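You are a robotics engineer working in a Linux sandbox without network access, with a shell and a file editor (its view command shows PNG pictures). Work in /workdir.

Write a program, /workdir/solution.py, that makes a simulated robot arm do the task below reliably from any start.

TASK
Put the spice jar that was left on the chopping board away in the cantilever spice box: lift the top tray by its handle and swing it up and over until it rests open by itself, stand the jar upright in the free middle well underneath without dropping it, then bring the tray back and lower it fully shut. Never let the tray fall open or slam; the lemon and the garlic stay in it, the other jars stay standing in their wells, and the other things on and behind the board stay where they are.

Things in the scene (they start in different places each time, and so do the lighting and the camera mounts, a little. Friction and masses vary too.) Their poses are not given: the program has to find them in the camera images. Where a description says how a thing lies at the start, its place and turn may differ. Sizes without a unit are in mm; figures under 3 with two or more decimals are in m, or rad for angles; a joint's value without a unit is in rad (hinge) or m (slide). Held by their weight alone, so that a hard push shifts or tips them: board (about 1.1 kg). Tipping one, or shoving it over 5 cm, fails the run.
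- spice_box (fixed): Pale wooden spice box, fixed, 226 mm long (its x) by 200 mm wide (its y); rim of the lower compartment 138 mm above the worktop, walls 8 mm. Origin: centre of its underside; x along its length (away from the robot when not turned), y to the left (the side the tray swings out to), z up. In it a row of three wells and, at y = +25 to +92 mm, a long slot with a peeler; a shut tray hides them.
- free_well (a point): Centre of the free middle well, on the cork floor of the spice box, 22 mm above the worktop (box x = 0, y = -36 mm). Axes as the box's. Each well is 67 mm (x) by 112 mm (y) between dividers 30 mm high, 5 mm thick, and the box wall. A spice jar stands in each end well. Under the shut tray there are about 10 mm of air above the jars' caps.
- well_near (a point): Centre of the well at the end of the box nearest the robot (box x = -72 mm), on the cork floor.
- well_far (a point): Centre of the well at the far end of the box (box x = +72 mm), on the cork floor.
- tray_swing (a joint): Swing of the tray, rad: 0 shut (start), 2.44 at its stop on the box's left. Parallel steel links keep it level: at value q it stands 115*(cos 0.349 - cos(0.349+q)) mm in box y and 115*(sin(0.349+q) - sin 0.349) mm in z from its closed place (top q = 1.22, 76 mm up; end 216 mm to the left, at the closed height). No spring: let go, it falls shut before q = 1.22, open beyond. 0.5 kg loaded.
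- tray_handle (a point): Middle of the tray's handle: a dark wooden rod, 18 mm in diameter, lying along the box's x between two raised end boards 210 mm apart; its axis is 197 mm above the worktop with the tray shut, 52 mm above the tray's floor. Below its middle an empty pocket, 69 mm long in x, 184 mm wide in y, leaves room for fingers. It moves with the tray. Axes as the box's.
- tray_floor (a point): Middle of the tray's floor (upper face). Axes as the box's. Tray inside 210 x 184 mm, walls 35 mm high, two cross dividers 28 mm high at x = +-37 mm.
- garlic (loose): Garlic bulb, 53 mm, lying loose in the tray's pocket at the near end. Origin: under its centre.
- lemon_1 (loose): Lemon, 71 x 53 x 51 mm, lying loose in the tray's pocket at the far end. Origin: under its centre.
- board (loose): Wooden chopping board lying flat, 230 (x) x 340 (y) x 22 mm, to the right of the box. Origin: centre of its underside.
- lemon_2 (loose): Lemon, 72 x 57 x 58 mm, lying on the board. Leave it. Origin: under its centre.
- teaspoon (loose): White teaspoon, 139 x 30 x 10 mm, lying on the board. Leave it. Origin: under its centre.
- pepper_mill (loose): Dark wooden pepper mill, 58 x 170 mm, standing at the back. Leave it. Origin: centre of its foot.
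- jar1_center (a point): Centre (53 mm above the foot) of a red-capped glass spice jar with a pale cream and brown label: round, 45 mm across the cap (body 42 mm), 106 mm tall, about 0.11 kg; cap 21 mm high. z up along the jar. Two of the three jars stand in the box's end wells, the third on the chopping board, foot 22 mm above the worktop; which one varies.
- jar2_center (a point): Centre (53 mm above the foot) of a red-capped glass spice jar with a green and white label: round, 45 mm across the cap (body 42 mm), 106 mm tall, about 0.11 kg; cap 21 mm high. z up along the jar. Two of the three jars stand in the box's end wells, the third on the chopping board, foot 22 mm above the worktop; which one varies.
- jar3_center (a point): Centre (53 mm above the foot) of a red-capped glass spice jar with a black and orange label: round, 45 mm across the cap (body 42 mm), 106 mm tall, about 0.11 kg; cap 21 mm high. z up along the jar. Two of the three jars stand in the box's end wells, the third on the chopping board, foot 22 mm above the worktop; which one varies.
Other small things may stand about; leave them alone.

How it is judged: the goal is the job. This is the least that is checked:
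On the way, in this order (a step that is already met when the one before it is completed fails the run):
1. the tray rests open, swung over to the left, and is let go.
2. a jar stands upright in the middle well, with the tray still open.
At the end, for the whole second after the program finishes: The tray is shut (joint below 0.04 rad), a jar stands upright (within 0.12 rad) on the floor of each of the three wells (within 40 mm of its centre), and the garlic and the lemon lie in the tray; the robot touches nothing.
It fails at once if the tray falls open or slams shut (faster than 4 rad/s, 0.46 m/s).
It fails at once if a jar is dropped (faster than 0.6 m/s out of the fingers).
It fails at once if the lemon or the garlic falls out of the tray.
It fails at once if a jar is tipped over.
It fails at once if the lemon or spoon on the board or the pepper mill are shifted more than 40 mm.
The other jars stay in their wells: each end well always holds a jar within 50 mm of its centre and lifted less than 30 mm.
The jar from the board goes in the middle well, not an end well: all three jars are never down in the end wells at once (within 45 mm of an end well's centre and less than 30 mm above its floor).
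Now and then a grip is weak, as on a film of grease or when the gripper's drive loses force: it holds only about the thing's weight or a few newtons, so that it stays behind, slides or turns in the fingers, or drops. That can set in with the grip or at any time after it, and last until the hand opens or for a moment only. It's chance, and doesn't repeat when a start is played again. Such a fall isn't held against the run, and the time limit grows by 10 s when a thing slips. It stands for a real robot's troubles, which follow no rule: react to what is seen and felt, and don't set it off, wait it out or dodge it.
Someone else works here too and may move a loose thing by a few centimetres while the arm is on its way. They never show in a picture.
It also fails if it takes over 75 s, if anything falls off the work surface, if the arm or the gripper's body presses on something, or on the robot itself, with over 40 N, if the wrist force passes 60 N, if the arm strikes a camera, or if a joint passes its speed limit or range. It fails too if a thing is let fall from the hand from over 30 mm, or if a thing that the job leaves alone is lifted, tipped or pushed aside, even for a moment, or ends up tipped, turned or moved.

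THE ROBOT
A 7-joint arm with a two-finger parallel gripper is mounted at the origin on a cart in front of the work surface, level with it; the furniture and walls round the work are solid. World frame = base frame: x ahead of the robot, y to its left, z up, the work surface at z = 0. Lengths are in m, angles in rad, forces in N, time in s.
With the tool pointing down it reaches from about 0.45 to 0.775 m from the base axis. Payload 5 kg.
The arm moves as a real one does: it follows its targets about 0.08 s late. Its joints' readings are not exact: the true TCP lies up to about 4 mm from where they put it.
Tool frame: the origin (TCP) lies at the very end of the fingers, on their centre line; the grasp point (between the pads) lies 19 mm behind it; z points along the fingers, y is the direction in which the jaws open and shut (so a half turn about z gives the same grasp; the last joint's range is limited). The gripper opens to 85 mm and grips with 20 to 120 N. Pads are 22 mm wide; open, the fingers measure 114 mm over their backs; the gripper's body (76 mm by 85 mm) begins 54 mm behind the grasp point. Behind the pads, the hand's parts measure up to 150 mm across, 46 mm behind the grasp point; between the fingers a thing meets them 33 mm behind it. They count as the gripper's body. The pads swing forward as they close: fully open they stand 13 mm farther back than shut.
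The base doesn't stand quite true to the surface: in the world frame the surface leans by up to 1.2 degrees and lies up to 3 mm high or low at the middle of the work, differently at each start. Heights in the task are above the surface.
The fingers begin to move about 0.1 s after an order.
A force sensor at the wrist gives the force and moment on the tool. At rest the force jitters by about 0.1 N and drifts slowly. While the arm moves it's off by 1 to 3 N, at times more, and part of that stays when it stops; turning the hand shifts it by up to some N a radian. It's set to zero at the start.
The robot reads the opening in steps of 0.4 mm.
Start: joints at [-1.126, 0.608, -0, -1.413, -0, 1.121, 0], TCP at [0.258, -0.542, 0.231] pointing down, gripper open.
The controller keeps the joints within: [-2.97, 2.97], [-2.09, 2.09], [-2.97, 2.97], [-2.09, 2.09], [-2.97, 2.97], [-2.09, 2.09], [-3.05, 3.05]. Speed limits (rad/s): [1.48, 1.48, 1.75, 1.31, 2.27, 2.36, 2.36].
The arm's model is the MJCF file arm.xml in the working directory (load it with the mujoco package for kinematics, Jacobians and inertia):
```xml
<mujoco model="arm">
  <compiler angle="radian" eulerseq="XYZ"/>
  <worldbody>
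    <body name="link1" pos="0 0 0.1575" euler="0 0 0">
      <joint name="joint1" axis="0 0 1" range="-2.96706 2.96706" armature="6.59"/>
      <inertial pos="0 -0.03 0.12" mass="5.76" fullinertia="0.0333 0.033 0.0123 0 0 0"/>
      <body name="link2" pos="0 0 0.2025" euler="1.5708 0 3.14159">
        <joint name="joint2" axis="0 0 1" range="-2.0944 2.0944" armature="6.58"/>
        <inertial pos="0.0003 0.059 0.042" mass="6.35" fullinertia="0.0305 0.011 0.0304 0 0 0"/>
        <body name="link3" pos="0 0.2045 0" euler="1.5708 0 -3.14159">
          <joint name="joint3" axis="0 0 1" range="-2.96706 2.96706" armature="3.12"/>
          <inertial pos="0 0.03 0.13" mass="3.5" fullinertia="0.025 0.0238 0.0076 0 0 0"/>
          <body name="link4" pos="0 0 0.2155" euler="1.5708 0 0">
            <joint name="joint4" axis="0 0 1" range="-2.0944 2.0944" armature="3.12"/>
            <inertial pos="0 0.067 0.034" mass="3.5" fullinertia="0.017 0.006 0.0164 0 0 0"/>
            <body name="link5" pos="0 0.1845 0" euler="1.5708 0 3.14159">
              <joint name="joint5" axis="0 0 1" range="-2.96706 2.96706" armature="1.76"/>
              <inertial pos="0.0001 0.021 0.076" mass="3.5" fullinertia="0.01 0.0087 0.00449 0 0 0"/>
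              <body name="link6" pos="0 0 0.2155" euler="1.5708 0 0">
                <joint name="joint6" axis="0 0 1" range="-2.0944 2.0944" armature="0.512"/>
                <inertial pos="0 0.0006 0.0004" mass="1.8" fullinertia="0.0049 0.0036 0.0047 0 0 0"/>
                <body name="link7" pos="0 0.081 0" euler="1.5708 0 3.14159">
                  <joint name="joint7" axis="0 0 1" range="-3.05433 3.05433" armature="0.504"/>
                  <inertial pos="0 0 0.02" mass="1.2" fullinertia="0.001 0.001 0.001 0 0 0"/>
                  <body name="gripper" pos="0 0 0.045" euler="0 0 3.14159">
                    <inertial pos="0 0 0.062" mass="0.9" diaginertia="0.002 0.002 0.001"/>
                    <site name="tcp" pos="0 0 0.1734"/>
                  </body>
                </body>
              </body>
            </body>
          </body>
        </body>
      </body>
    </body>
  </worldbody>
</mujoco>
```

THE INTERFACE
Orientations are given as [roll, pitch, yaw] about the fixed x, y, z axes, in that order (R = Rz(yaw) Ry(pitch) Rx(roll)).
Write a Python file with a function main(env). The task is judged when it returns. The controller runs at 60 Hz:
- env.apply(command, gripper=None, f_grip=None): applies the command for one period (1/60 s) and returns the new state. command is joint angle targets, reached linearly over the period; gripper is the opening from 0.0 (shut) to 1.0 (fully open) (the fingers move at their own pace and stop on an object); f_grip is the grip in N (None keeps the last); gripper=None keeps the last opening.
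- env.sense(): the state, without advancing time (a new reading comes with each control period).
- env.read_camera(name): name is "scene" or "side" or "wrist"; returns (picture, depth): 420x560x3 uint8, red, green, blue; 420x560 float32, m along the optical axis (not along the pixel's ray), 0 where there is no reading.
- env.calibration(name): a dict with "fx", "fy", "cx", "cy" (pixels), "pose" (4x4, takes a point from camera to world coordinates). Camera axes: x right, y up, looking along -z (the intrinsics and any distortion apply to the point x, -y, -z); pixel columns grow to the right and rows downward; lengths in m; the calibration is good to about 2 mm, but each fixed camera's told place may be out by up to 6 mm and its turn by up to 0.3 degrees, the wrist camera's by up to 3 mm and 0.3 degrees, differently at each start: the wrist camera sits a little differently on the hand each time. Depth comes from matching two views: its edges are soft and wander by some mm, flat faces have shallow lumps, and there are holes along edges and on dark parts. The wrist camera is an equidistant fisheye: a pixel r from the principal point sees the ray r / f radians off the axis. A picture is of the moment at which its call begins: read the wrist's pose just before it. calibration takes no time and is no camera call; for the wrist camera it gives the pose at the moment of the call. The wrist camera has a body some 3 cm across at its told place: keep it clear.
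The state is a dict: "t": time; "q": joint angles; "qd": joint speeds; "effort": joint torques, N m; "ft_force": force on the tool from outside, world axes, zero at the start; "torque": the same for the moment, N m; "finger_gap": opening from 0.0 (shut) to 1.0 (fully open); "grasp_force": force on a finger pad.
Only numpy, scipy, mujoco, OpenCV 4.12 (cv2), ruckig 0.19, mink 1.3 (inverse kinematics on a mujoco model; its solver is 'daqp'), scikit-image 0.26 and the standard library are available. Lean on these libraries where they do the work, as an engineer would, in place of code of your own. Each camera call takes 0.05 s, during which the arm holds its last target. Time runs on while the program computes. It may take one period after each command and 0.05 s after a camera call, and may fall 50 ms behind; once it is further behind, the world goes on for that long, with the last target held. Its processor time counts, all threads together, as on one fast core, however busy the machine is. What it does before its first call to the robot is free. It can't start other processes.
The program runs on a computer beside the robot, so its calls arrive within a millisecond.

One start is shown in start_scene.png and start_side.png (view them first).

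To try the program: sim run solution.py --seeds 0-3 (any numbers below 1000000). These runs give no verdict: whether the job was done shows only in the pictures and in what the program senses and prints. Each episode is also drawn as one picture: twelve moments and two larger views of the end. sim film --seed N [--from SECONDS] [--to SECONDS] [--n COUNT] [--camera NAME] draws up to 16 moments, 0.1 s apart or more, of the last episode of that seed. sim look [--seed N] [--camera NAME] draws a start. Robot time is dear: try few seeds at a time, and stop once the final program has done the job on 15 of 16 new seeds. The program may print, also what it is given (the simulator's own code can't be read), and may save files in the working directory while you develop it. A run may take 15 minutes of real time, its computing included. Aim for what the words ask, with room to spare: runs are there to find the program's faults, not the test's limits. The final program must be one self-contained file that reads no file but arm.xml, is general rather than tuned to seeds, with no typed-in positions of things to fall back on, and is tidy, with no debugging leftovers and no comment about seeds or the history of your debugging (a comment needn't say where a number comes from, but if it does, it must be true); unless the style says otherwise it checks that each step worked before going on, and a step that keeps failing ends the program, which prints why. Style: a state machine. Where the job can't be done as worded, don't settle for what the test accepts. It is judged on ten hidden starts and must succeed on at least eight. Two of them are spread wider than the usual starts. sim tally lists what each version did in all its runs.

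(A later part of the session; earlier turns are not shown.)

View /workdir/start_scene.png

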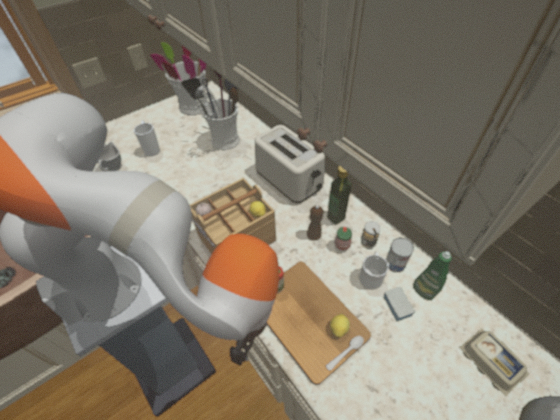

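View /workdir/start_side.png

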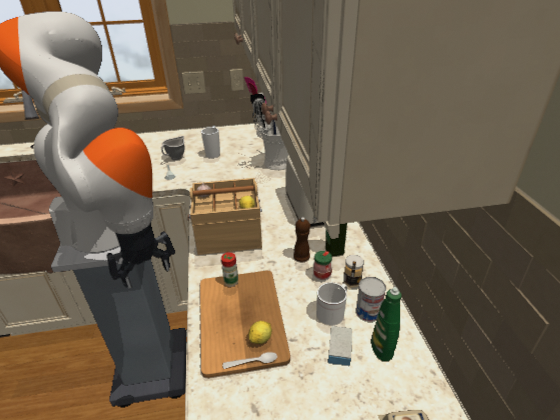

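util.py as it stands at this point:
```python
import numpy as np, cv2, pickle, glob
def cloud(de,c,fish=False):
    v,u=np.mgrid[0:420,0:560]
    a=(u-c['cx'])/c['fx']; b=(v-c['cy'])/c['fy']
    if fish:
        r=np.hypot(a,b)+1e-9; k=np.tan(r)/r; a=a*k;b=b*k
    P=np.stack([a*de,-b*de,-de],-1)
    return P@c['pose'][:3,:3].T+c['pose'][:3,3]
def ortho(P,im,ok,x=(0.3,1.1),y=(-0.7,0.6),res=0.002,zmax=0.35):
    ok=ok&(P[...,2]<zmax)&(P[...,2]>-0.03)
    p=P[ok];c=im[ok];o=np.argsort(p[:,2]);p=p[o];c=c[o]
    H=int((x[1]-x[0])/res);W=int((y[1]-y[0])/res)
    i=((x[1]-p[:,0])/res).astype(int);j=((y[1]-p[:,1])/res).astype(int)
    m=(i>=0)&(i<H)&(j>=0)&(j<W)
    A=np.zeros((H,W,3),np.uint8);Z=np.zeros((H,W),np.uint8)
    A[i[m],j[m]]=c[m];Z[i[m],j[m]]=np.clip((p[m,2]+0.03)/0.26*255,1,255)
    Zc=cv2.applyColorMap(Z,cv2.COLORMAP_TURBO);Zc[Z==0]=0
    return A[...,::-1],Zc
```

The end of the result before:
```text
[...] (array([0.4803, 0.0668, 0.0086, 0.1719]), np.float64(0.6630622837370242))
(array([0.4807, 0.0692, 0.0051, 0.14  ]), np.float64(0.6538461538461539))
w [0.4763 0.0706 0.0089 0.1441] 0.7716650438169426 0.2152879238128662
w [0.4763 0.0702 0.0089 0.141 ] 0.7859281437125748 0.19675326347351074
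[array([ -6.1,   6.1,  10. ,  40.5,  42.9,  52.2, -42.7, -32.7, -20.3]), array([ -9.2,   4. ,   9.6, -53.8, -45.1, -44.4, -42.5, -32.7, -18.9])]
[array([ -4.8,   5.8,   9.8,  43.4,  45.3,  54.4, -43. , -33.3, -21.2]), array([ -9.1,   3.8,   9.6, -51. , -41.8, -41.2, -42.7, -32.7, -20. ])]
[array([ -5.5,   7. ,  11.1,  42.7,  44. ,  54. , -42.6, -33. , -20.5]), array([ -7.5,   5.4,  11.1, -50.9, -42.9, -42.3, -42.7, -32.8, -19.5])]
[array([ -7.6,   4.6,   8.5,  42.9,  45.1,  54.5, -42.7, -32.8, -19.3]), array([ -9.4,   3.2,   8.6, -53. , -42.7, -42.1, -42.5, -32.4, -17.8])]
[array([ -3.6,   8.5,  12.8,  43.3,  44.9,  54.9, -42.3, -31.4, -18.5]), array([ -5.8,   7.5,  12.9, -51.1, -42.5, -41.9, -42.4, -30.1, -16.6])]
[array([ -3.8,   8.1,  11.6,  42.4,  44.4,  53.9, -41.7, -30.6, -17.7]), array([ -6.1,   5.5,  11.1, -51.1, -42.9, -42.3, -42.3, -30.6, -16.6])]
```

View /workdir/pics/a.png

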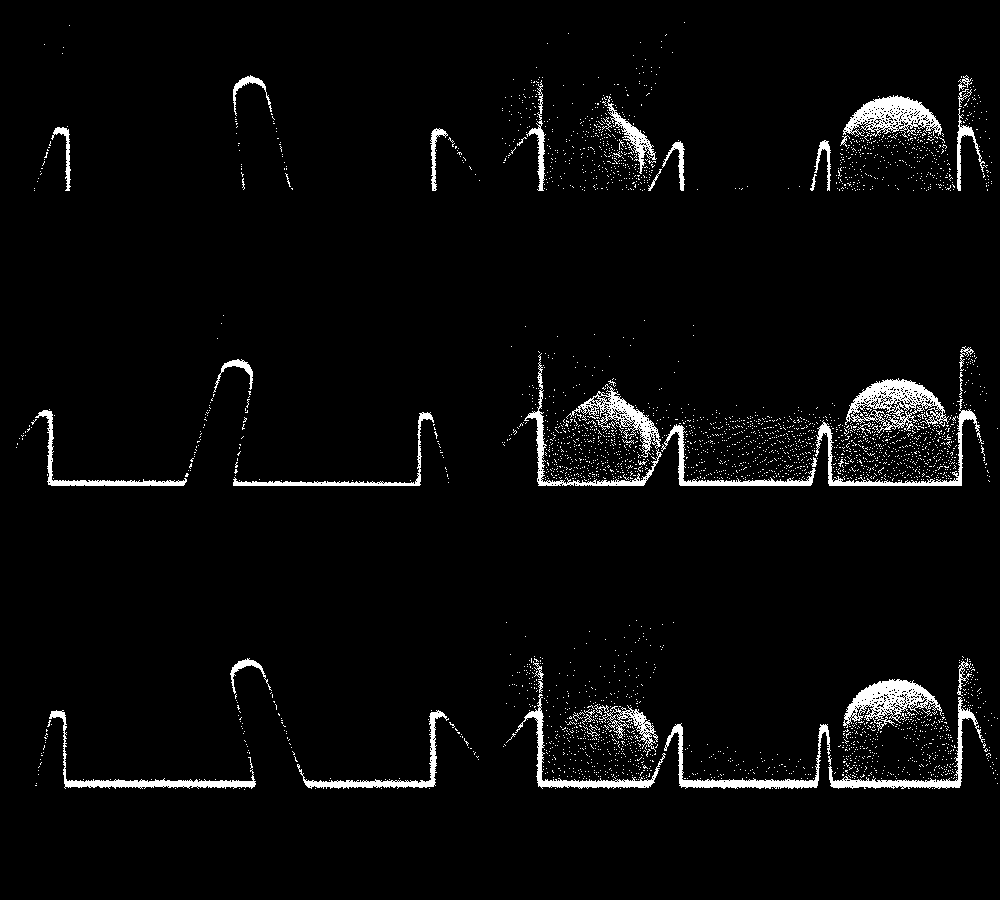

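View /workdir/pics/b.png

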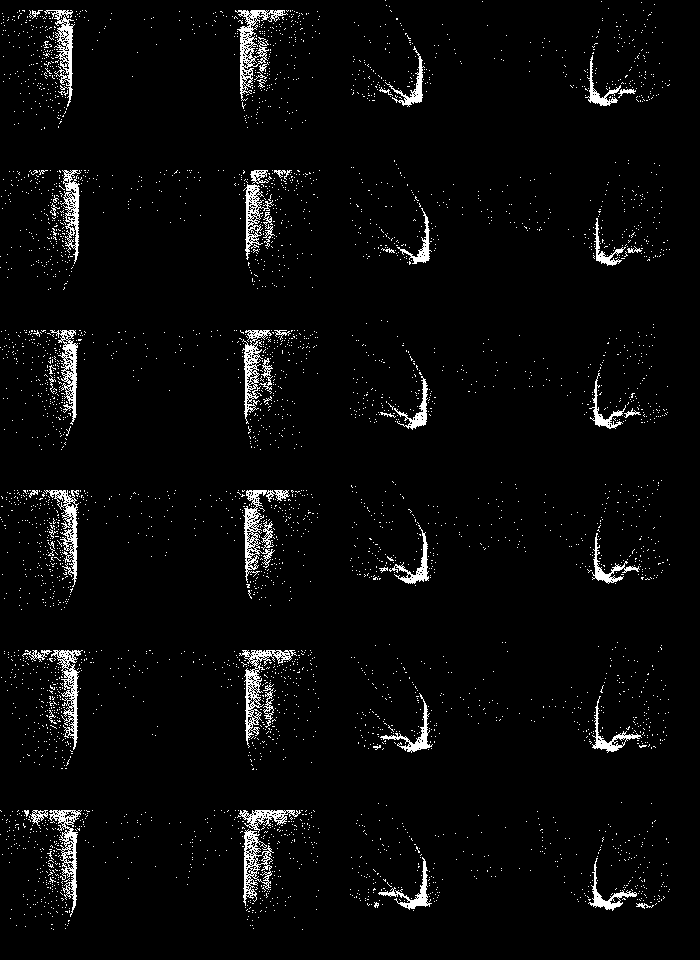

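```bash
cd /workdir; cat > solution.py <<'E'
"""Put the spice jar from the chopping board away in the cantilever spice box.

A state machine (see Job) swings the tray open, moves the jar into the middle well and
swings the tray shut. Every step is checked by camera or by feel; a step that keeps
failing ends the program with the reason printed.

Positions are in the worktop frame: the base frame levelled so that the worktop is z = 0.
A hand pose is [x, y, z, yaw, lean]: the grasp point, the turn about the vertical, and a
tilt about the jaw axis that takes the wrist back towards the robot. Units: m, rad, N, s.
"""
from collections import Counter, namedtuple

import cv2
import mink
import mujoco
import numpy as np
from ruckig import InputParameter, OutputParameter, Result, Ruckig, Synchronization
from scipy import ndimage, optimize
from scipy.spatial.transform import Rotation

# Robot
DT = 1 / 60
JOINT_SPEED = np.array([1.48, 1.48, 1.75, 1.31, 2.27, 2.36, 2.36])
JOINT_RANGE = np.array([2.97, 2.09, 2.97, 2.09, 2.97, 2.09, 3.05])
GRASP_TO_TCP = 0.019
GRASP_TO_WRIST = 0.280
WRIST_MIN_RADIUS = 0.42     # nearer to the base axis, the elbow nears its limit
WRIST_TO_CABINET = 0.13     # wrist centre to cabinet doors, leaving room for their knobs
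FULL_GAP = 0.085
PAD_HALF_WIDTH = 0.011
BUMP_FORCE = 12.0

# Box and tray, in the box frame
RIM_HEIGHT = 0.138
WELL_FLOOR = 0.022
WELL_Y = -0.036
TRAY_FLOOR = 0.145
HANDLE_HEIGHT = 0.197
HANDLE_RADIUS = 0.009
LINK_LENGTH = 0.115
LINK_ANGLE = 0.349
SHUT, OPEN = 0.0, 2.44

# Jar
JAR_HEIGHT = 0.106
CAP_HEIGHT = 0.021
CAP_RADIUS = 0.0225
BODY_RADIUS = 0.021
BOARD_HEIGHT = 0.022

# Choices
HANDLE_GRIP = 50.0
JAR_GRIP = 50.0
CAP_GRASP_DEPTH = 0.012     # grasp point below the top of the cap
TRAVEL_HEIGHT = 0.27        # grasp point height at which the fingers clear the tray
TRAY_VIEW_HEIGHT = 0.29
MAX_TRIES = 4

UP = np.array([0.0, 0.0, 1.0])
Cloud = namedtuple("Cloud", "points red wooden")


class StepFailed(Exception):
    """A step did not work; the job goes on from the state `resume`."""

    def __init__(self, why, resume):
        super().__init__(why)
        self.resume = resume


# ---------------------------------------------------------------- geometry

def turn(yaw):
    c, s = np.cos(yaw), np.sin(yaw)
    return np.array([[c, -s, 0.0], [s, c, 0.0], [0.0, 0.0, 1.0]])


def apply_transform(transform, points):
    return points @ transform[:3, :3].T + transform[:3, 3]


def tcp_transform(pose):
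    transform = np.eye(4)
    transform[:3, :3] = Rotation.from_euler("xyz", [np.pi, -pose[4], pose[3]]).as_matrix()
    transform[:3, 3] = pose[:3] + GRASP_TO_TCP * transform[:3, 2]
    return transform


def tray_shift(swing):
    """Where the tray stands relative to its shut place, in box axes."""
    angle = LINK_ANGLE + swing
    return LINK_LENGTH * np.array([0.0, np.cos(LINK_ANGLE) - np.cos(angle),
                                   np.sin(angle) - np.sin(LINK_ANGLE)])


class Frame(namedtuple("Frame", "origin yaw")):
    """An upright frame on the worktop."""

    def to_world(self, local):
        return self.origin + turn(self.yaw) @ np.asarray(local)

    def to_local(self, points):
        return (points - self.origin) @ turn(self.yaw)

    def shifted(self, local):
        return Frame(self.to_world(local), self.yaw)


# ---------------------------------------------------------------- motion

def profile(start, goals, speed, acceleration, blend=0.0):
    """Yield jerk-limited samples through the goals, cutting corners within `blend`."""
    dofs = len(start)
    planner, now, result = Ruckig(dofs, DT), InputParameter(dofs), OutputParameter(dofs)
    now.current_position = list(start)
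    now.max_velocity = list(speed)
    now.max_acceleration = list(acceleration)
    now.max_jerk = [8 * a for a in acceleration]
    now.synchronization = Synchronization.Phase
    for index, goal in enumerate(goals):
        now.target_position = list(goal)
        status = Result.Working
        while status == Result.Working:
            status = planner.update(now, result)
            result.pass_to_input(now)
            sample = np.array(result.new_position)
            yield sample
            if index < len(goals) - 1 and np.linalg.norm((sample - goal)[:3]) < blend:
                break


class Arm:
    """Cartesian control of the hand, with the gripper and the force sensor."""

    def __init__(self, env):
        self.env = env
        model = mujoco.MjModel.from_xml_path("arm.xml")
        model.jnt_range[:] = np.outer(JOINT_RANGE - 0.02, [-1, 1])
        self.configuration = mink.Configuration(model)
        self.hand_task = mink.FrameTask("tcp", "site", position_cost=1.0, orientation_cost=0.2)
        elbow_up = mink.PostureTask(model, cost=[0, 0, 0.02, 0, 0, 0, 0])
        elbow_up.set_target(np.zeros(7))
        self.tasks = [self.hand_task, elbow_up]
        speeds = {f"joint{i + 1}": 0.8 * limit for i, limit in enumerate(JOINT_SPEED)}
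        self.limits = [mink.ConfigurationLimit(model), mink.VelocityLimit(model, speeds)]
        self.state = env.sense()
        self.configuration.update(self.state["q"])
        self.opening, self.grip = 1.0, HANDLE_GRIP
        self.set_worktop(np.eye(4))

    def set_worktop(self, worktop):
        """From now on give poses in this frame (a transform from it to the base frame)."""
        self.worktop, self.from_base = worktop, np.linalg.inv(worktop)
        tcp = self.from_base @ self.configuration.get_transform_frame_to_world("tcp", "site").as_matrix()
        _, pitch, yaw = Rotation.from_matrix(tcp[:3, :3]).as_euler("xyz")
        self.pose = np.r_[tcp[:3, 3] - GRASP_TO_TCP * tcp[:3, 2], yaw, -pitch]

    @property
    def force(self):
        return self.from_base[:3, :3] @ self.state["ft_force"]

    @property
    def gap(self):
        return FULL_GAP * self.state["finger_gap"]

    def step(self, pose):
        """Command one control period."""
        self.pose = np.array(pose)
        self.hand_task.set_target(mink.SE3.from_matrix(self.worktop @ tcp_transform(self.pose)))
        for _ in range(2):
            velocity = mink.solve_ik(self.configuration, self.tasks, DT / 2, "daqp", 1e-6, limits=self.limits)
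            self.configuration.integrate_inplace(velocity, DT / 2)
        self.state = self.env.apply(self.configuration.q, gripper=self.opening, f_grip=self.grip)

    def hold(self, seconds):
        for _ in range(round(seconds / DT)):
            self.step(self.pose)

    def move(self, *goals, speed=0.35, blend=0.015, max_force=BUMP_FORCE, stop=None):
        """Move through the poses. Return False if a contact or `stop()` cut the move short."""
        bias = self.force
        for pose in profile(self.pose, goals, [speed] * 3 + [1.2, 0.8], [1.0] * 3 + [4.0, 3.0], blend):
            self.step(pose)
            if np.linalg.norm(self.force - bias) > max_force or (stop and stop()):
                return False
        return True

    def raised(self, height):
        """The present pose at another height."""
        return np.r_[self.pose[:2], height, self.pose[3:]]

    def set_jaws(self, gap, grip=None):
        """Open or close the fingers and wait until they stand still."""
        self.opening, self.grip = gap / FULL_GAP, grip or self.grip
        self.hold(0.2)
        for _ in range(20):
            before = self.gap
            self.hold(0.1)
            if abs(self.gap - before) < 0.0006:
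                break


# ---------------------------------------------------------------- perception

class Cameras:
    """Point clouds in the worktop frame, each point marked as red or wood-coloured."""

    def __init__(self, env, arm):
        self.env, self.arm = env, arm
        self.rays = {name: self.pixel_rays(name) for name in ("scene", "side", "wrist")}
        self.mount_error = np.zeros(3)      # of the wrist camera, in tool axes

    def pixel_rays(self, name):
        lens = self.env.calibration(name)
        row, column = np.mgrid[0:420, 0:560]
        x, y = (column - lens["cx"]) / lens["fx"], (row - lens["cy"]) / lens["fy"]
        if name == "wrist":
            angle = np.hypot(x, y) + 1e-9
            x, y = x * np.tan(angle) / angle, y * np.tan(angle) / angle
        return np.dstack([x, -y, -np.ones_like(x)])

    def read(self, name):
        """One camera's cloud, without the smeared points along depth edges."""
        pose = self.arm.from_base @ self.env.calibration(name)["pose"]
        picture, depth = self.env.read_camera(name)
        if name == "wrist":
            pose[:3, 3] -= tcp_transform(self.arm.pose)[:3, :3] @ self.mount_error
        window = np.ones((3, 3), np.uint8)
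        jump = cv2.dilate(depth, window) - cv2.erode(np.where(depth > 0, depth, np.float32(99)), window)
        good = (depth > 0) & (depth < 2.5) & (jump < 0.035 * depth)
        hue, saturation, _ = cv2.cvtColor(picture, cv2.COLOR_RGB2HSV)[good].T
        return Cloud(apply_transform(pose, self.rays[name][good] * depth[good, None]),
                     red=((hue < 7) | (hue > 170)) & (saturation > 90),
                     wooden=(hue > 7) & (hue < 27) & (saturation > 60))

    def fixed(self):
        return Cloud(*map(np.concatenate, zip(self.read("scene"), self.read("side"))))

    def wrist(self):
        """The wrist camera's cloud once the arm has settled, without the hand itself."""
        self.arm.hold(0.2)
        cloud = self.read("wrist")
        x, y, z = apply_transform(np.linalg.inv(tcp_transform(self.arm.pose)), cloud.points).T
        fingers = (z < 0.004) & (np.abs(x) < 0.025) & (np.abs(y) > self.arm.gap / 2 - 0.003) & (np.abs(y) < 0.085)
        body = (z < -0.05) & (np.abs(x) < 0.05) & (np.abs(y) < 0.085)
        return Cloud(*(field[~(fingers | body)] for field in cloud))

    def calibrate_wrist(self):
        """Measure the wrist camera's sideways and forward error on the open finger pads."""
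        tool = np.linalg.inv(tcp_transform(self.arm.pose))
        x, y, z = apply_transform(tool, self.read("wrist").points).T
        pads = (z > -0.045) & (z < -0.02) & (np.abs(x) < 0.02) & (np.abs(np.abs(y) - FULL_GAP / 2) < 0.008)
        faces = [pads & (x < 0.005) & (side * y > 0) for side in (1, -1)]
        if min(face.sum() for face in faces) > 20:
            error = [np.percentile(x[pads], 90) - PAD_HALF_WIDTH, np.mean([np.median(y[face]) for face in faces]), 0.0]
            self.mount_error = np.clip(error, -0.004, 0.004)


def thin_out(points, count):
    return points[::max(1, len(points) // count)]


def fit_worktop(points):
    """The transform from the worktop frame to the base frame."""
    near = points[(np.abs(points[:, 2]) < 0.035) & (np.linalg.norm(points[:, :2], axis=1) < 1.2)]
    near = thin_out(near, 8000)
    design, plane = np.c_[near[:, :2], np.ones(len(near))], np.zeros(3)
    for tolerance in (0.035, 0.015, 0.01, 0.007, 0.005, 0.004, 0.004):
        inliers = np.abs(design @ plane - near[:, 2]) < tolerance
        plane = np.linalg.lstsq(design[inliers], near[inliers, 2], rcond=None)[0]
    worktop = np.eye(4)
    worktop[:3, :3] = Rotation.from_rotvec([plane[1], -plane[0], 0.0]).as_matrix()
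    worktop[2, 3] = plane[2]
    return worktop


def cabinet_front(points):
    """The x of the wall cabinets' doors, which overhang the work."""
    x, y, z = points.T
    doors = (z > 0.55) & (z < 0.8) & (x > 0.5) & (np.abs(y) < 0.5)
    return np.percentile(x[doors], 25) if doors.sum() > 200 else np.inf


class Grid:
    """A top view of the part of the worktop that the arm can reach."""

    CELL = 0.004
    CORNER = np.array([0.2, -0.8])
    SHAPE = (160, 400)

    @classmethod
    def heights(cls, points):
        """The highest point in each cell."""
        cells = np.floor((points[:, :2] - cls.CORNER) / cls.CELL).astype(int)
        inside = np.all((cells >= 0) & (cells < cls.SHAPE), axis=1)
        image = np.zeros(cls.SHAPE)
        np.maximum.at(image, tuple(cells[inside].T), points[inside, 2])
        return image

    @classmethod
    def position(cls, cell):
        return cls.CORNER + (np.asarray(cell) + 0.5) * cls.CELL


def search_box(cloud):
    """A first guess at the box frame: the best match of its outline to wood at tray height."""
    height = cloud.points[:, 2]
    wood = Grid.heights(cloud.points[cloud.wooden & (height > 0.135) & (height < 0.21)]) > 0
    wood = ndimage.binary_closing(wood, iterations=2).astype(np.float32)
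    offsets = np.dstack(np.mgrid[-48:49, -48:49]) * Grid.CELL
    matches = []
    for yaw in np.arange(-0.7, 0.71, 0.05):
        outside = (np.abs(offsets @ turn(yaw)[:2, :2]) - [0.113, 0.1]).max(axis=2)
        outline = np.select([outside < 0, outside < 0.02], [1.0, -1.0]).astype(np.float32)
        score = cv2.filter2D(wood, -1, outline, borderType=cv2.BORDER_CONSTANT)
        matches.append((score.max(), yaw, np.unravel_index(score.argmax(), score.shape)))
    _, yaw, cell = max(matches)
    return Frame(np.r_[Grid.position(cell), 0.0], yaw)


def solid_distance(excess):
    """Signed distance to a solid, given how far points exceed each of its half sizes."""
    return np.linalg.norm(np.maximum(excess, 0), axis=1) + np.minimum(excess.max(axis=1), 0)


def tray_distance(local):
    """Signed distance to the shut tray, for points in the box frame."""
    folded = np.c_[np.abs(local[:, :2]), local[:, 2]]
    blocks = [((0, 0, 0), (0.113, 0.1, TRAY_FLOOR)),            # floor, solid downwards
              ((0, 0.096, 0.15), (0.113, 0.004, 0.03)),         # side walls
              ((0.109, 0, 0.15), (0.004, 0.1, 0.03)),           # end walls
              ((0.037, 0, 0.15), (0.0025, 0.1, 0.023)),         # dividers
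              ((0.109, 0, 0.18), (0.004, 0.02, 0.028))]         # end boards
    handle = np.maximum(np.hypot(local[:, 1], local[:, 2] - HANDLE_HEIGHT) - HANDLE_RADIUS, folded[:, 0] - 0.105)
    return np.min([handle] + [solid_distance(np.abs(folded - centre) - half) for centre, half in blocks], axis=0)


def fit_tray(points, guess):
    """Fit the tray near `guess` (the box frame that it would have if it were shut there).

    Return the fitted frame, or None if the tray is not there."""
    def frame_of(values):
        return Frame(values[:3], values[3])

    values = np.r_[guess.origin, guess.yaw]
    for margin, softness in ((0.015, 0.005), (0.004, 0.0015)):
        local = frame_of(values).to_local(points)
        near = np.all(np.abs(local - [0, 0, 0.178]) < np.add([0.113, 0.1, 0.035], margin), axis=1)
        if near.sum() < 500:
            return None
        low = local[:, 2] < TRAY_FLOOR + 0.005
        sample = np.r_[thin_out(points[near & low], 300), thin_out(points[near & ~low], 1200)]
        fit = optimize.least_squares(lambda v: tray_distance(frame_of(v).to_local(sample)) / softness, values,
                                     loss="cauchy", x_scale=[0.001, 0.001, 0.001, 0.01], ftol=1e-4, max_nfev=20)
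        values = fit.x
    local = frame_of(values).to_local(points)
    on_handle = (np.hypot(local[:, 1], local[:, 2] - HANDLE_HEIGHT) < 0.013) & (np.abs(local[:, 0]) < 0.1)
    return frame_of(values) if on_handle.sum() > 60 and np.mean(np.abs(fit.fun) < 3) > 0.45 else None


def jar_distance(points, top, axis):
    """Signed distance to a jar whose cap's top is centred at `top`."""
    depth = (top - points) @ axis
    radius = np.linalg.norm(points - top + np.outer(depth, axis), axis=1)
    return np.min([solid_distance(np.c_[radius - size, np.abs(depth - length / 2) - length / 2])
                   for size, length in ((CAP_RADIUS, CAP_HEIGHT), (BODY_RADIUS, JAR_HEIGHT))], axis=0)


def fit_cap(points, guess):
    """The middle of an upright jar's top, fitted near `guess`, or None."""
    top = guess
    for margin in (0.012, 0.005):
        offset = points - top
        near = ((np.linalg.norm(offset[:, :2], axis=1) < CAP_RADIUS + margin)
                & (offset[:, 2] < margin) & (offset[:, 2] > -CAP_HEIGHT))
        if near.sum() < 40:
            return None
        sample = thin_out(points[near], 1200)
        fit = optimize.least_squares(lambda v: jar_distance(sample, v, UP) / 0.0015, top,
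                                     loss="cauchy", x_scale=0.001, ftol=1e-4, max_nfev=20)
        top = fit.x
    return top if np.mean(np.abs(fit.fun) < 2.5) > 0.7 else None


def find_jars(cloud):
    """The tops of all red-capped jars standing on the board, in a well or on the worktop."""
    height = cloud.points[:, 2]
    heights = Grid.heights(cloud.points[(height > 0.09) & (height < 0.2)])
    red = Grid.heights(cloud.points[cloud.red & (height > 0.08) & (height < 0.14)]) > 0
    labels, _ = ndimage.label(ndimage.binary_closing(heights > 0))
    tops = []
    for label in np.unique(labels[red & (labels > 0)]):
        blob = labels == label
        level = np.percentile(heights[blob], 80)
        if not (45 < blob.sum() < 220 and (blob & red).sum() > 8 and level < JAR_HEIGHT + BOARD_HEIGHT + 0.012):
            continue
        top = fit_cap(cloud.points, np.r_[Grid.position(ndimage.center_of_mass(blob)), level])
        if top is not None:
            tops.append(top)
    return tops


# ---------------------------------------------------------------- the job

class Job:
    """The state machine. Each state is a method that returns the next state."""

    def __init__(self, env):
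        self.arm = Arm(env)
        self.cameras = Cameras(env, self.arm)
        self.wrist_max_x = np.inf
        self.box = None             # Frame of the box
        self.tray = None            # Frame of the tray where it was last seen
        self.swing = SHUT           # and its swing there
        self.jar_top = None
        self.jar_placed = False

    def run(self):
        state, failures = self.survey, Counter()
        while state:
            try:
                state = state()
            except StepFailed as failure:
                name = state.__name__
                failures[name] += 1
                print(f"{self.arm.state['t']:.1f} s: {name} failed: {failure}")
                if failure.resume is None or failures[name] >= MAX_TRIES:
                    print(f"Giving up in {name}: {failure}")
                    return
                state = failure.resume
        print(f"{self.arm.state['t']:.1f} s: done: the jar stands in the middle well and the tray is shut.")

    # ---- helpers

    def lean_for(self, *points):
        """A lean that keeps the wrist off the cabinets at these points, within the arm's reach."""
        wanted = max(point[0] for point in points) - self.wrist_max_x
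        room = min(np.hypot(*point[:2]) for point in points) - WRIST_MIN_RADIUS
        return np.arcsin(np.clip(min(wanted, room), 0.0, 0.08) / GRASP_TO_WRIST)

    def high_pose(self, point, height, lean=0.0):
        """A pose at this height as near above `point` as the cabinets allow."""
        x = min(point[0], self.wrist_max_x + GRASP_TO_WRIST * np.sin(lean))
        return np.array([x, point[1], height, self.box.yaw, lean])

    def travel(self, goal, resume):
        """Take the empty hand up, over everything on the worktop, and to `goal`."""
        here, height = self.arm.pose, max(TRAVEL_HEIGHT, goal[2])
        path = [goal]
        if goal[2] < TRAVEL_HEIGHT:
            path.insert(0, self.high_pose(goal, height, goal[4]))
        if here[2] < TRAVEL_HEIGHT - 0.005:
            path.insert(0, np.r_[self.high_pose(here, TRAVEL_HEIGHT, here[4])[:3], here[3:]])
        if not self.arm.move(*path, blend=0.025):
            self.arm.move(self.arm.raised(self.arm.pose[2] + 0.015), speed=0.1, max_force=np.inf)
            raise StepFailed("the hand bumped into something on its way", resume)

    def let_go(self, gap, rise):
        """Open the fingers to `gap`, draw the hand straight up, and let it open fully."""
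        self.arm.set_jaws(gap)
        self.arm.move(self.arm.raised(self.arm.pose[2] + rise), speed=0.2, max_force=np.inf)
        self.arm.opening = 1.0

    def handle_at(self, swing):
        return self.box.to_world(tray_shift(swing) + HANDLE_HEIGHT * UP)

    def well_top(self):
        """Where the jar's top goes: a little off the wall, to leave the fingers room."""
        return self.box.to_world([0.0, WELL_Y + 0.004, WELL_FLOOR + JAR_HEIGHT])

    # ---- states

    def survey(self):
        """Find the worktop, the cabinets and, roughly, the box."""
        self.arm.set_worktop(np.eye(4))
        self.cameras.calibrate_wrist()
        cloud = self.cameras.fixed()
        self.arm.set_worktop(fit_worktop(cloud.points))
        cloud = cloud._replace(points=apply_transform(self.arm.from_base, cloud.points))
        self.wrist_max_x = cabinet_front(cloud.points) - WRIST_TO_CABINET
        self.box = fit_tray(cloud.points, search_box(cloud))
        if self.box is None:
            raise StepFailed("the spice box is not in sight", self.survey)
        return self.locate_tray

    def locate_tray(self):
        """See at which end the tray rests, and go on with what is left to do."""
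        for swing in (self.swing, OPEN - self.swing):
            expected = self.box.shifted(tray_shift(swing))
            self.travel(self.high_pose(expected.to_world([-0.02, 0.0, 0.0]), TRAY_VIEW_HEIGHT), self.locate_tray)
            self.tray = fit_tray(self.cameras.wrist().points, expected)
            if self.tray is not None:
                break
        else:
            raise StepFailed("the tray rests neither shut nor open", self.locate_tray)
        self.swing = swing
        if swing == OPEN:
            return self.grasp_handle if self.jar_placed else self.locate_jar
        if not self.jar_placed:
            self.box = self.tray
            return self.grasp_handle
        return None

    def grasp_handle(self):
        arm = self.arm
        handle = self.tray.to_world(HANDLE_HEIGHT * UP)
        lean = self.lean_for(self.handle_at(SHUT), self.handle_at(OPEN))
        grasp = np.r_[handle - 0.003 * UP, self.tray.yaw, lean]
        arm.opening = 0.6
        if not arm.move(grasp + [0, 0, 0.05, 0, 0], grasp, speed=0.2):
            self.let_go(FULL_GAP, 0.04)
            raise StepFailed("the fingers bumped into the tray", self.locate_tray)
        arm.hold(0.1)
        arm.set_jaws(0.0, HANDLE_GRIP)
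        if abs(arm.gap - 2 * HANDLE_RADIUS) > 0.006:
            self.let_go(0.05, 0.04)
            raise StepFailed("the fingers did not close on the handle", self.locate_tray)
        return self.swing_tray

    def swing_tray(self):
        """Lead the tray along its arc to the other end, set it down there and let go."""
        arm, start, end = self.arm, self.swing, OPEN - self.swing
        sense = np.sign(end - start)
        axes = turn(self.box.yaw)
        anchor = arm.pose[:3] - axes @ tray_shift(start)
        give = np.zeros(3)
        bias = arm.force

        def lead(swing):
            """One period on the arc, yielding to forces across it. Return the resisting force."""
            angle = LINK_ANGLE + swing
            along = sense * np.array([0.0, np.sin(angle), np.cos(angle)])
            force = (arm.force - bias) @ axes
            across = force - (force @ along) * along
            give[:] = np.clip(give + 0.0004 * DT * (across - np.clip(across, -2.0, 2.0)), -0.006, 0.006)
            arm.step(np.r_[anchor + axes @ (tray_shift(swing) + give), arm.pose[3:]])
            if arm.gap < HANDLE_RADIUS or np.linalg.norm(force) > 35.0:
                self.swing = OPEN if swing > OPEN / 2 else SHUT
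                self.let_go(0.05, 0.04)
                raise StepFailed("the handle slipped out or the tray jammed", self.locate_tray)
            return -force @ along

        near_end = end - 0.05 * sense
        for (swing,) in profile([start], [[near_end]], [1.1], [2.0]):
            lead(swing)
        for swing in np.arange(near_end, end + 0.06 * sense, 0.1 * DT * sense):
            if lead(swing) > 2.0:
                break
        arm.hold(0.1)
        self.swing = end
        self.let_go(0.05, 0.04)
        return self.locate_tray

    def locate_jar(self):
        """Find the jar outside the box with the fixed cameras."""
        tops = [top for top in find_jars(self.cameras.fixed()) if self.box.to_local(top)[1] < -0.1]
        if not tops:
            raise StepFailed("no jar stands beside the box", self.locate_jar)
        self.jar_top = min(tops, key=lambda top: abs(top[2] - BOARD_HEIGHT - JAR_HEIGHT))
        lean = self.lean_for(self.jar_top, self.well_top())
        self.travel(self.high_pose(self.jar_top, self.jar_top[2] + 0.09, lean), self.locate_jar)
        return self.grasp_jar

    def grasp_jar(self):
        """Close in on the cap, looking again at each stop in case the jar has been moved."""
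        arm = self.arm
        for _ in range(8):
            tops = [top for top in find_jars(self.cameras.wrist()) if np.linalg.norm(top - self.jar_top) < 0.09]
            if not tops:
                break
            self.jar_top = min(tops, key=lambda top: np.linalg.norm(top - self.jar_top))
            grasp = np.r_[self.jar_top - CAP_GRASP_DEPTH * UP, self.box.yaw, self.lean_for(self.jar_top, self.well_top())]
            hover = grasp + [0, 0, 0.04, 0, 0]
            aside, above = np.linalg.norm((arm.pose - grasp)[:2]), arm.pose[2] - grasp[2]
            if aside < 0.002 and abs(above) < 0.003:
                arm.set_jaws(0.0, JAR_GRIP)
                if abs(arm.gap - 2 * CAP_RADIUS) < 0.005:
                    return self.carry_jar
                break
            if aside < 0.008 and above < 0.05:
                path = [grasp]
            else:
                path = [hover] if above > 0.03 else [arm.raised(hover[2]), hover]
            if not arm.move(*path, speed=0.2, blend=0.005, max_force=6.0):
                break
        self.let_go(FULL_GAP, 0.04)
        raise StepFailed("could not get the cap between the fingers", self.locate_jar)

    def carry_jar(self):
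        arm = self.arm
        height = RIM_HEIGHT + 0.03 + JAR_HEIGHT - CAP_GRASP_DEPTH
        lost = lambda: arm.gap < 0.035
        arm.move(arm.raised(arm.pose[2] + 0.01), speed=0.1)
        self.cameras.wrist()
        ok = arm.move(self.high_pose(arm.pose, height, arm.pose[4]), np.r_[self.well_top()[:2], height, arm.pose[3:]], stop=lost)
        if not ok:
            raise StepFailed("lost", None)
        self.cameras.wrist()
        return self.place_jar

    def place_jar(self):
        arm = self.arm
        level = self.well_top()[2] - CAP_GRASP_DEPTH
        arm.move(arm.raised(level + 0.008), speed=0.2, max_force=6.0)
        arm.hold(0.15)
        arm.move(arm.raised(level - 0.008), speed=0.015, max_force=3.0)
        self.let_go(0.058, 0.05)
        return self.check_jar

    def check_jar(self):
        tops = [top for top in find_jars(self.cameras.wrist())]
        print([self.box.to_local(t).round(4) for t in tops])
        self.jar_placed = True
        return self.locate_tray


def main(env):
    Job(env).run()
E
cat > dev.py <<'E'
import sys;sys.path.insert(0,'/workdir')
import solution as S, numpy as np, pickle, time, traceback, functools
np.set_printoptions(precision=4,suppress=True,linewidth=160)
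class Env:
    def __init__(s,e): s.e=e;s.log=[];s.pics=[];s.job=None;s.name=''
    def apply(s,c,gripper=None,f_grip=None):
        st=s.e.apply(c,gripper=gripper,f_grip=f_grip);s.log.append((s.name,st,s.job.arm.pose.copy(),gripper,np.array(c)));return st
    def sense(s): return s.e.sense()
    def calibration(s,n): return s.e.calibration(n)
    def read_camera(s,n):
        c=s.e.calibration(n);im,de=s.e.read_camera(n);a=s.job.arm
        s.pics.append(dict(n=n,im=im,de=de,c=c,pose=a.pose.copy(),state=a.state,name=s.name,worktop=a.worktop,me=s.job.cameras.mount_error,box=None if s.job.box is None else tuple(s.job.box)));return im,de
def run(env,hook=None):
    e=Env(env);j=S.Job(e);e.job=j
    def wrap(n):
        f=getattr(j,n)
        @functools.wraps(f)
        def g():
            e.name=n;print(f"{j.arm.state['t']:.1f} {n}",end=' | ');return f()
        setattr(j,n,g)
    for n in dir(j):
        if n in('survey',) or n.split('_')[0] in('locate','grasp','swing','carry','place','check','lift','stand','right') and callable(getattr(j,n)): wrap(n)
    if hook: hook(j,e)
    try: j.run()
    except Exception: print(traceback.format_exc())
    finally:
        tag=f"{time.time():.2f}"[-8:];print('\nTAG',tag,'box',j.box,'mount',j.cameras.mount_error,'maxx',j.wrist_max_x)
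        pickle.dump((e.log,e.pics),open(f'/workdir/data/r_{tag}.pkl','wb'))
def main(env): run(env)
E
cat > t3.py <<'E'
from util import *
import solution as S, time
np.set_printoptions(precision=4,suppress=True,linewidth=150)
class FE:
    def __init__(s,d,q):s.d=d;s.q=q
    def sense(s):return s.q
    def calibration(s,n):return s.d[n][2]
    def read_camera(s,n):return s.d[n][:2]
    def apply(s,*a,**k):return s.q
for f in sorted(glob.glob('data/s_*')):
    d=pickle.load(open(f,'rb'));j=S.Job(FE(d,d['s']));t=time.time();j.survey();print(time.time()-t,j.box,j.cameras.mount_error,j.wrist_max_x)
    c=j.cameras.fixed();print('  ',S.search_box(c),S.find_jars(c))
for f in sorted(glob.glob('data/w_*')):
    o=pickle.load(open(f,'rb'));d={x[0]:x[1:4] for x in o[:3]};e=FE(d,o[0][5]);j=S.Job(e);j.cameras.calibrate_wrist=lambda:0;j.survey();print(j.box,S.find_jars(j.cameras.fixed()))
    for x in o[2:5]:
        d['wrist']=x[1:4];c=j.cameras.read('wrist');t=time.time();print('  ',S.fit_tray(c.points,j.box),time.time()-t,S.find_jars(c))
E
OMP_NUM_THREADS=1 python t3.py
```

```text
0.5819435119628906 Frame(origin=array([0.4794, 0.0731, 0.0005]), yaw=np.float64(0.16647754109897225)) [-0.0011 -0.0021  0.    ] 0.48318606862845614
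   Frame(origin=array([0.478, 0.066, 0.   ]), yaw=np.float64(0.1500000000000008)) [array([ 0.4021, -0.3496,  0.1284]), array([ 0.8299, -0.5544,  0.1079])]
0.43817925453186035 Frame(origin=array([0.4667, 0.0732, 0.0015]), yaw=np.float64(-0.15734965559229827)) [-0.0012  0.001   0.    ] 0.4768191895472489
   Frame(origin=array([0.47, 0.07, 0.  ]), yaw=np.float64(-0.1999999999999995)) []
0.5714600086212158 Frame(origin=array([ 0.4742, -0.0734,  0.0006]), yaw=np.float64(0.0369884494488282)) [0.0002 0.0001 0.    ] 0.4809763480342386
   Frame(origin=array([ 0.474, -0.078,  0.   ]), yaw=np.float64(6.661338147750939e-16)) [array([ 0.4953, -0.3487,  0.128 ]), array([ 0.8308, -0.558 ,  0.1077])]
0.5580449104309082 Frame(origin=array([ 0.4567, -0.0057, -0.0007]), yaw=np.float64(-0.1394893670574339)) [-0.0023  0.0003  0.    ] 0.4774532067318752
   Frame(origin=array([ 0.458, -0.01 ,  0.   ]), yaw=np.float64(-0.14999999999999947)) [array([ 0.5146, -0.3379,  0.1282])]
0.6640081405639648 Frame(origin=array([ 0.474 ,  0.0585, -0.0028]), yaw=np.float64(-0.03139290786500573)) [0.002  0.0007 0.    ] 0.481421713676497
   Frame(origin=array([0.474, 0.058, 0.   ]), yaw=np.float64(-0.09999999999999942)) [array([ 0.3856, -0.2382,  0.13  ]), array([ 0.8274, -0.5568,  0.1087])]
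0.6190435886383057 Frame(origin=array([ 0.4623,  0.0925, -0.0006]), yaw=np.float64(-0.12656670397645098)) [0.0005 0.     0.    ] 0.4737940898070848
   Frame(origin=array([0.462, 0.086, 0.   ]), yaw=np.float64(-0.14999999999999947)) [array([ 0.5016, -0.3511,  0.1272])]
Frame(origin=array([0.4676, 0.0731, 0.0028]), yaw=np.float64(-0.161549706698014)) [array([ 0.5219, -0.1894,  0.1291])]
   None 0.01502370834350586 [array([ 0.5253, -0.1965,  0.127 ])]
   Frame(origin=array([ 0.4698,  0.0684, -0.0032]), yaw=np.float64(-0.17293807465701588)) 0.09822773933410645 [array([ 0.5244, -0.1954,  0.1258])]
   Frame(origin=array([ 0.4698,  0.0682, -0.0033]), yaw=np.float64(-0.17300364887033806)) 0.08547163009643555 [array([ 0.5245, -0.1959,  0.1257])]
Frame(origin=array([ 0.4559, -0.0054, -0.    ]), yaw=np.float64(-0.1285559081161995)) [array([ 0.5146, -0.3377,  0.1283]), array([ 0.8254, -0.549 ,  0.1061])]
   None 0.15466070175170898 [array([ 0.5088, -0.3477,  0.126 ])]
   Frame(origin=array([ 0.4568, -0.0147, -0.004 ]), yaw=np.float64(-0.15038868558671867)) 0.10074234008789062 []
   Frame(origin=array([ 0.4566, -0.0147, -0.004 ]), yaw=np.float64(-0.15041413110994206)) 0.12008118629455566 []
Frame(origin=array([0.4797, 0.0718, 0.0004]), yaw=np.float64(0.18077984302441946)) [array([ 0.4027, -0.348 ,  0.1284])]
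   None 0.014931917190551758 [array([ 0.3961, -0.3487,  0.1316])]
   Frame(origin=array([0.4767, 0.0698, 0.0022]), yaw=np.float64(0.14323170507368216)) 0.095306396484375 [array([ 0.3961, -0.3489,  0.1308])]
   Frame(origin=array([0.4767, 0.0697, 0.0021]), yaw=np.float64(0.1435423704686046)) 0.10245823860168457 []
```

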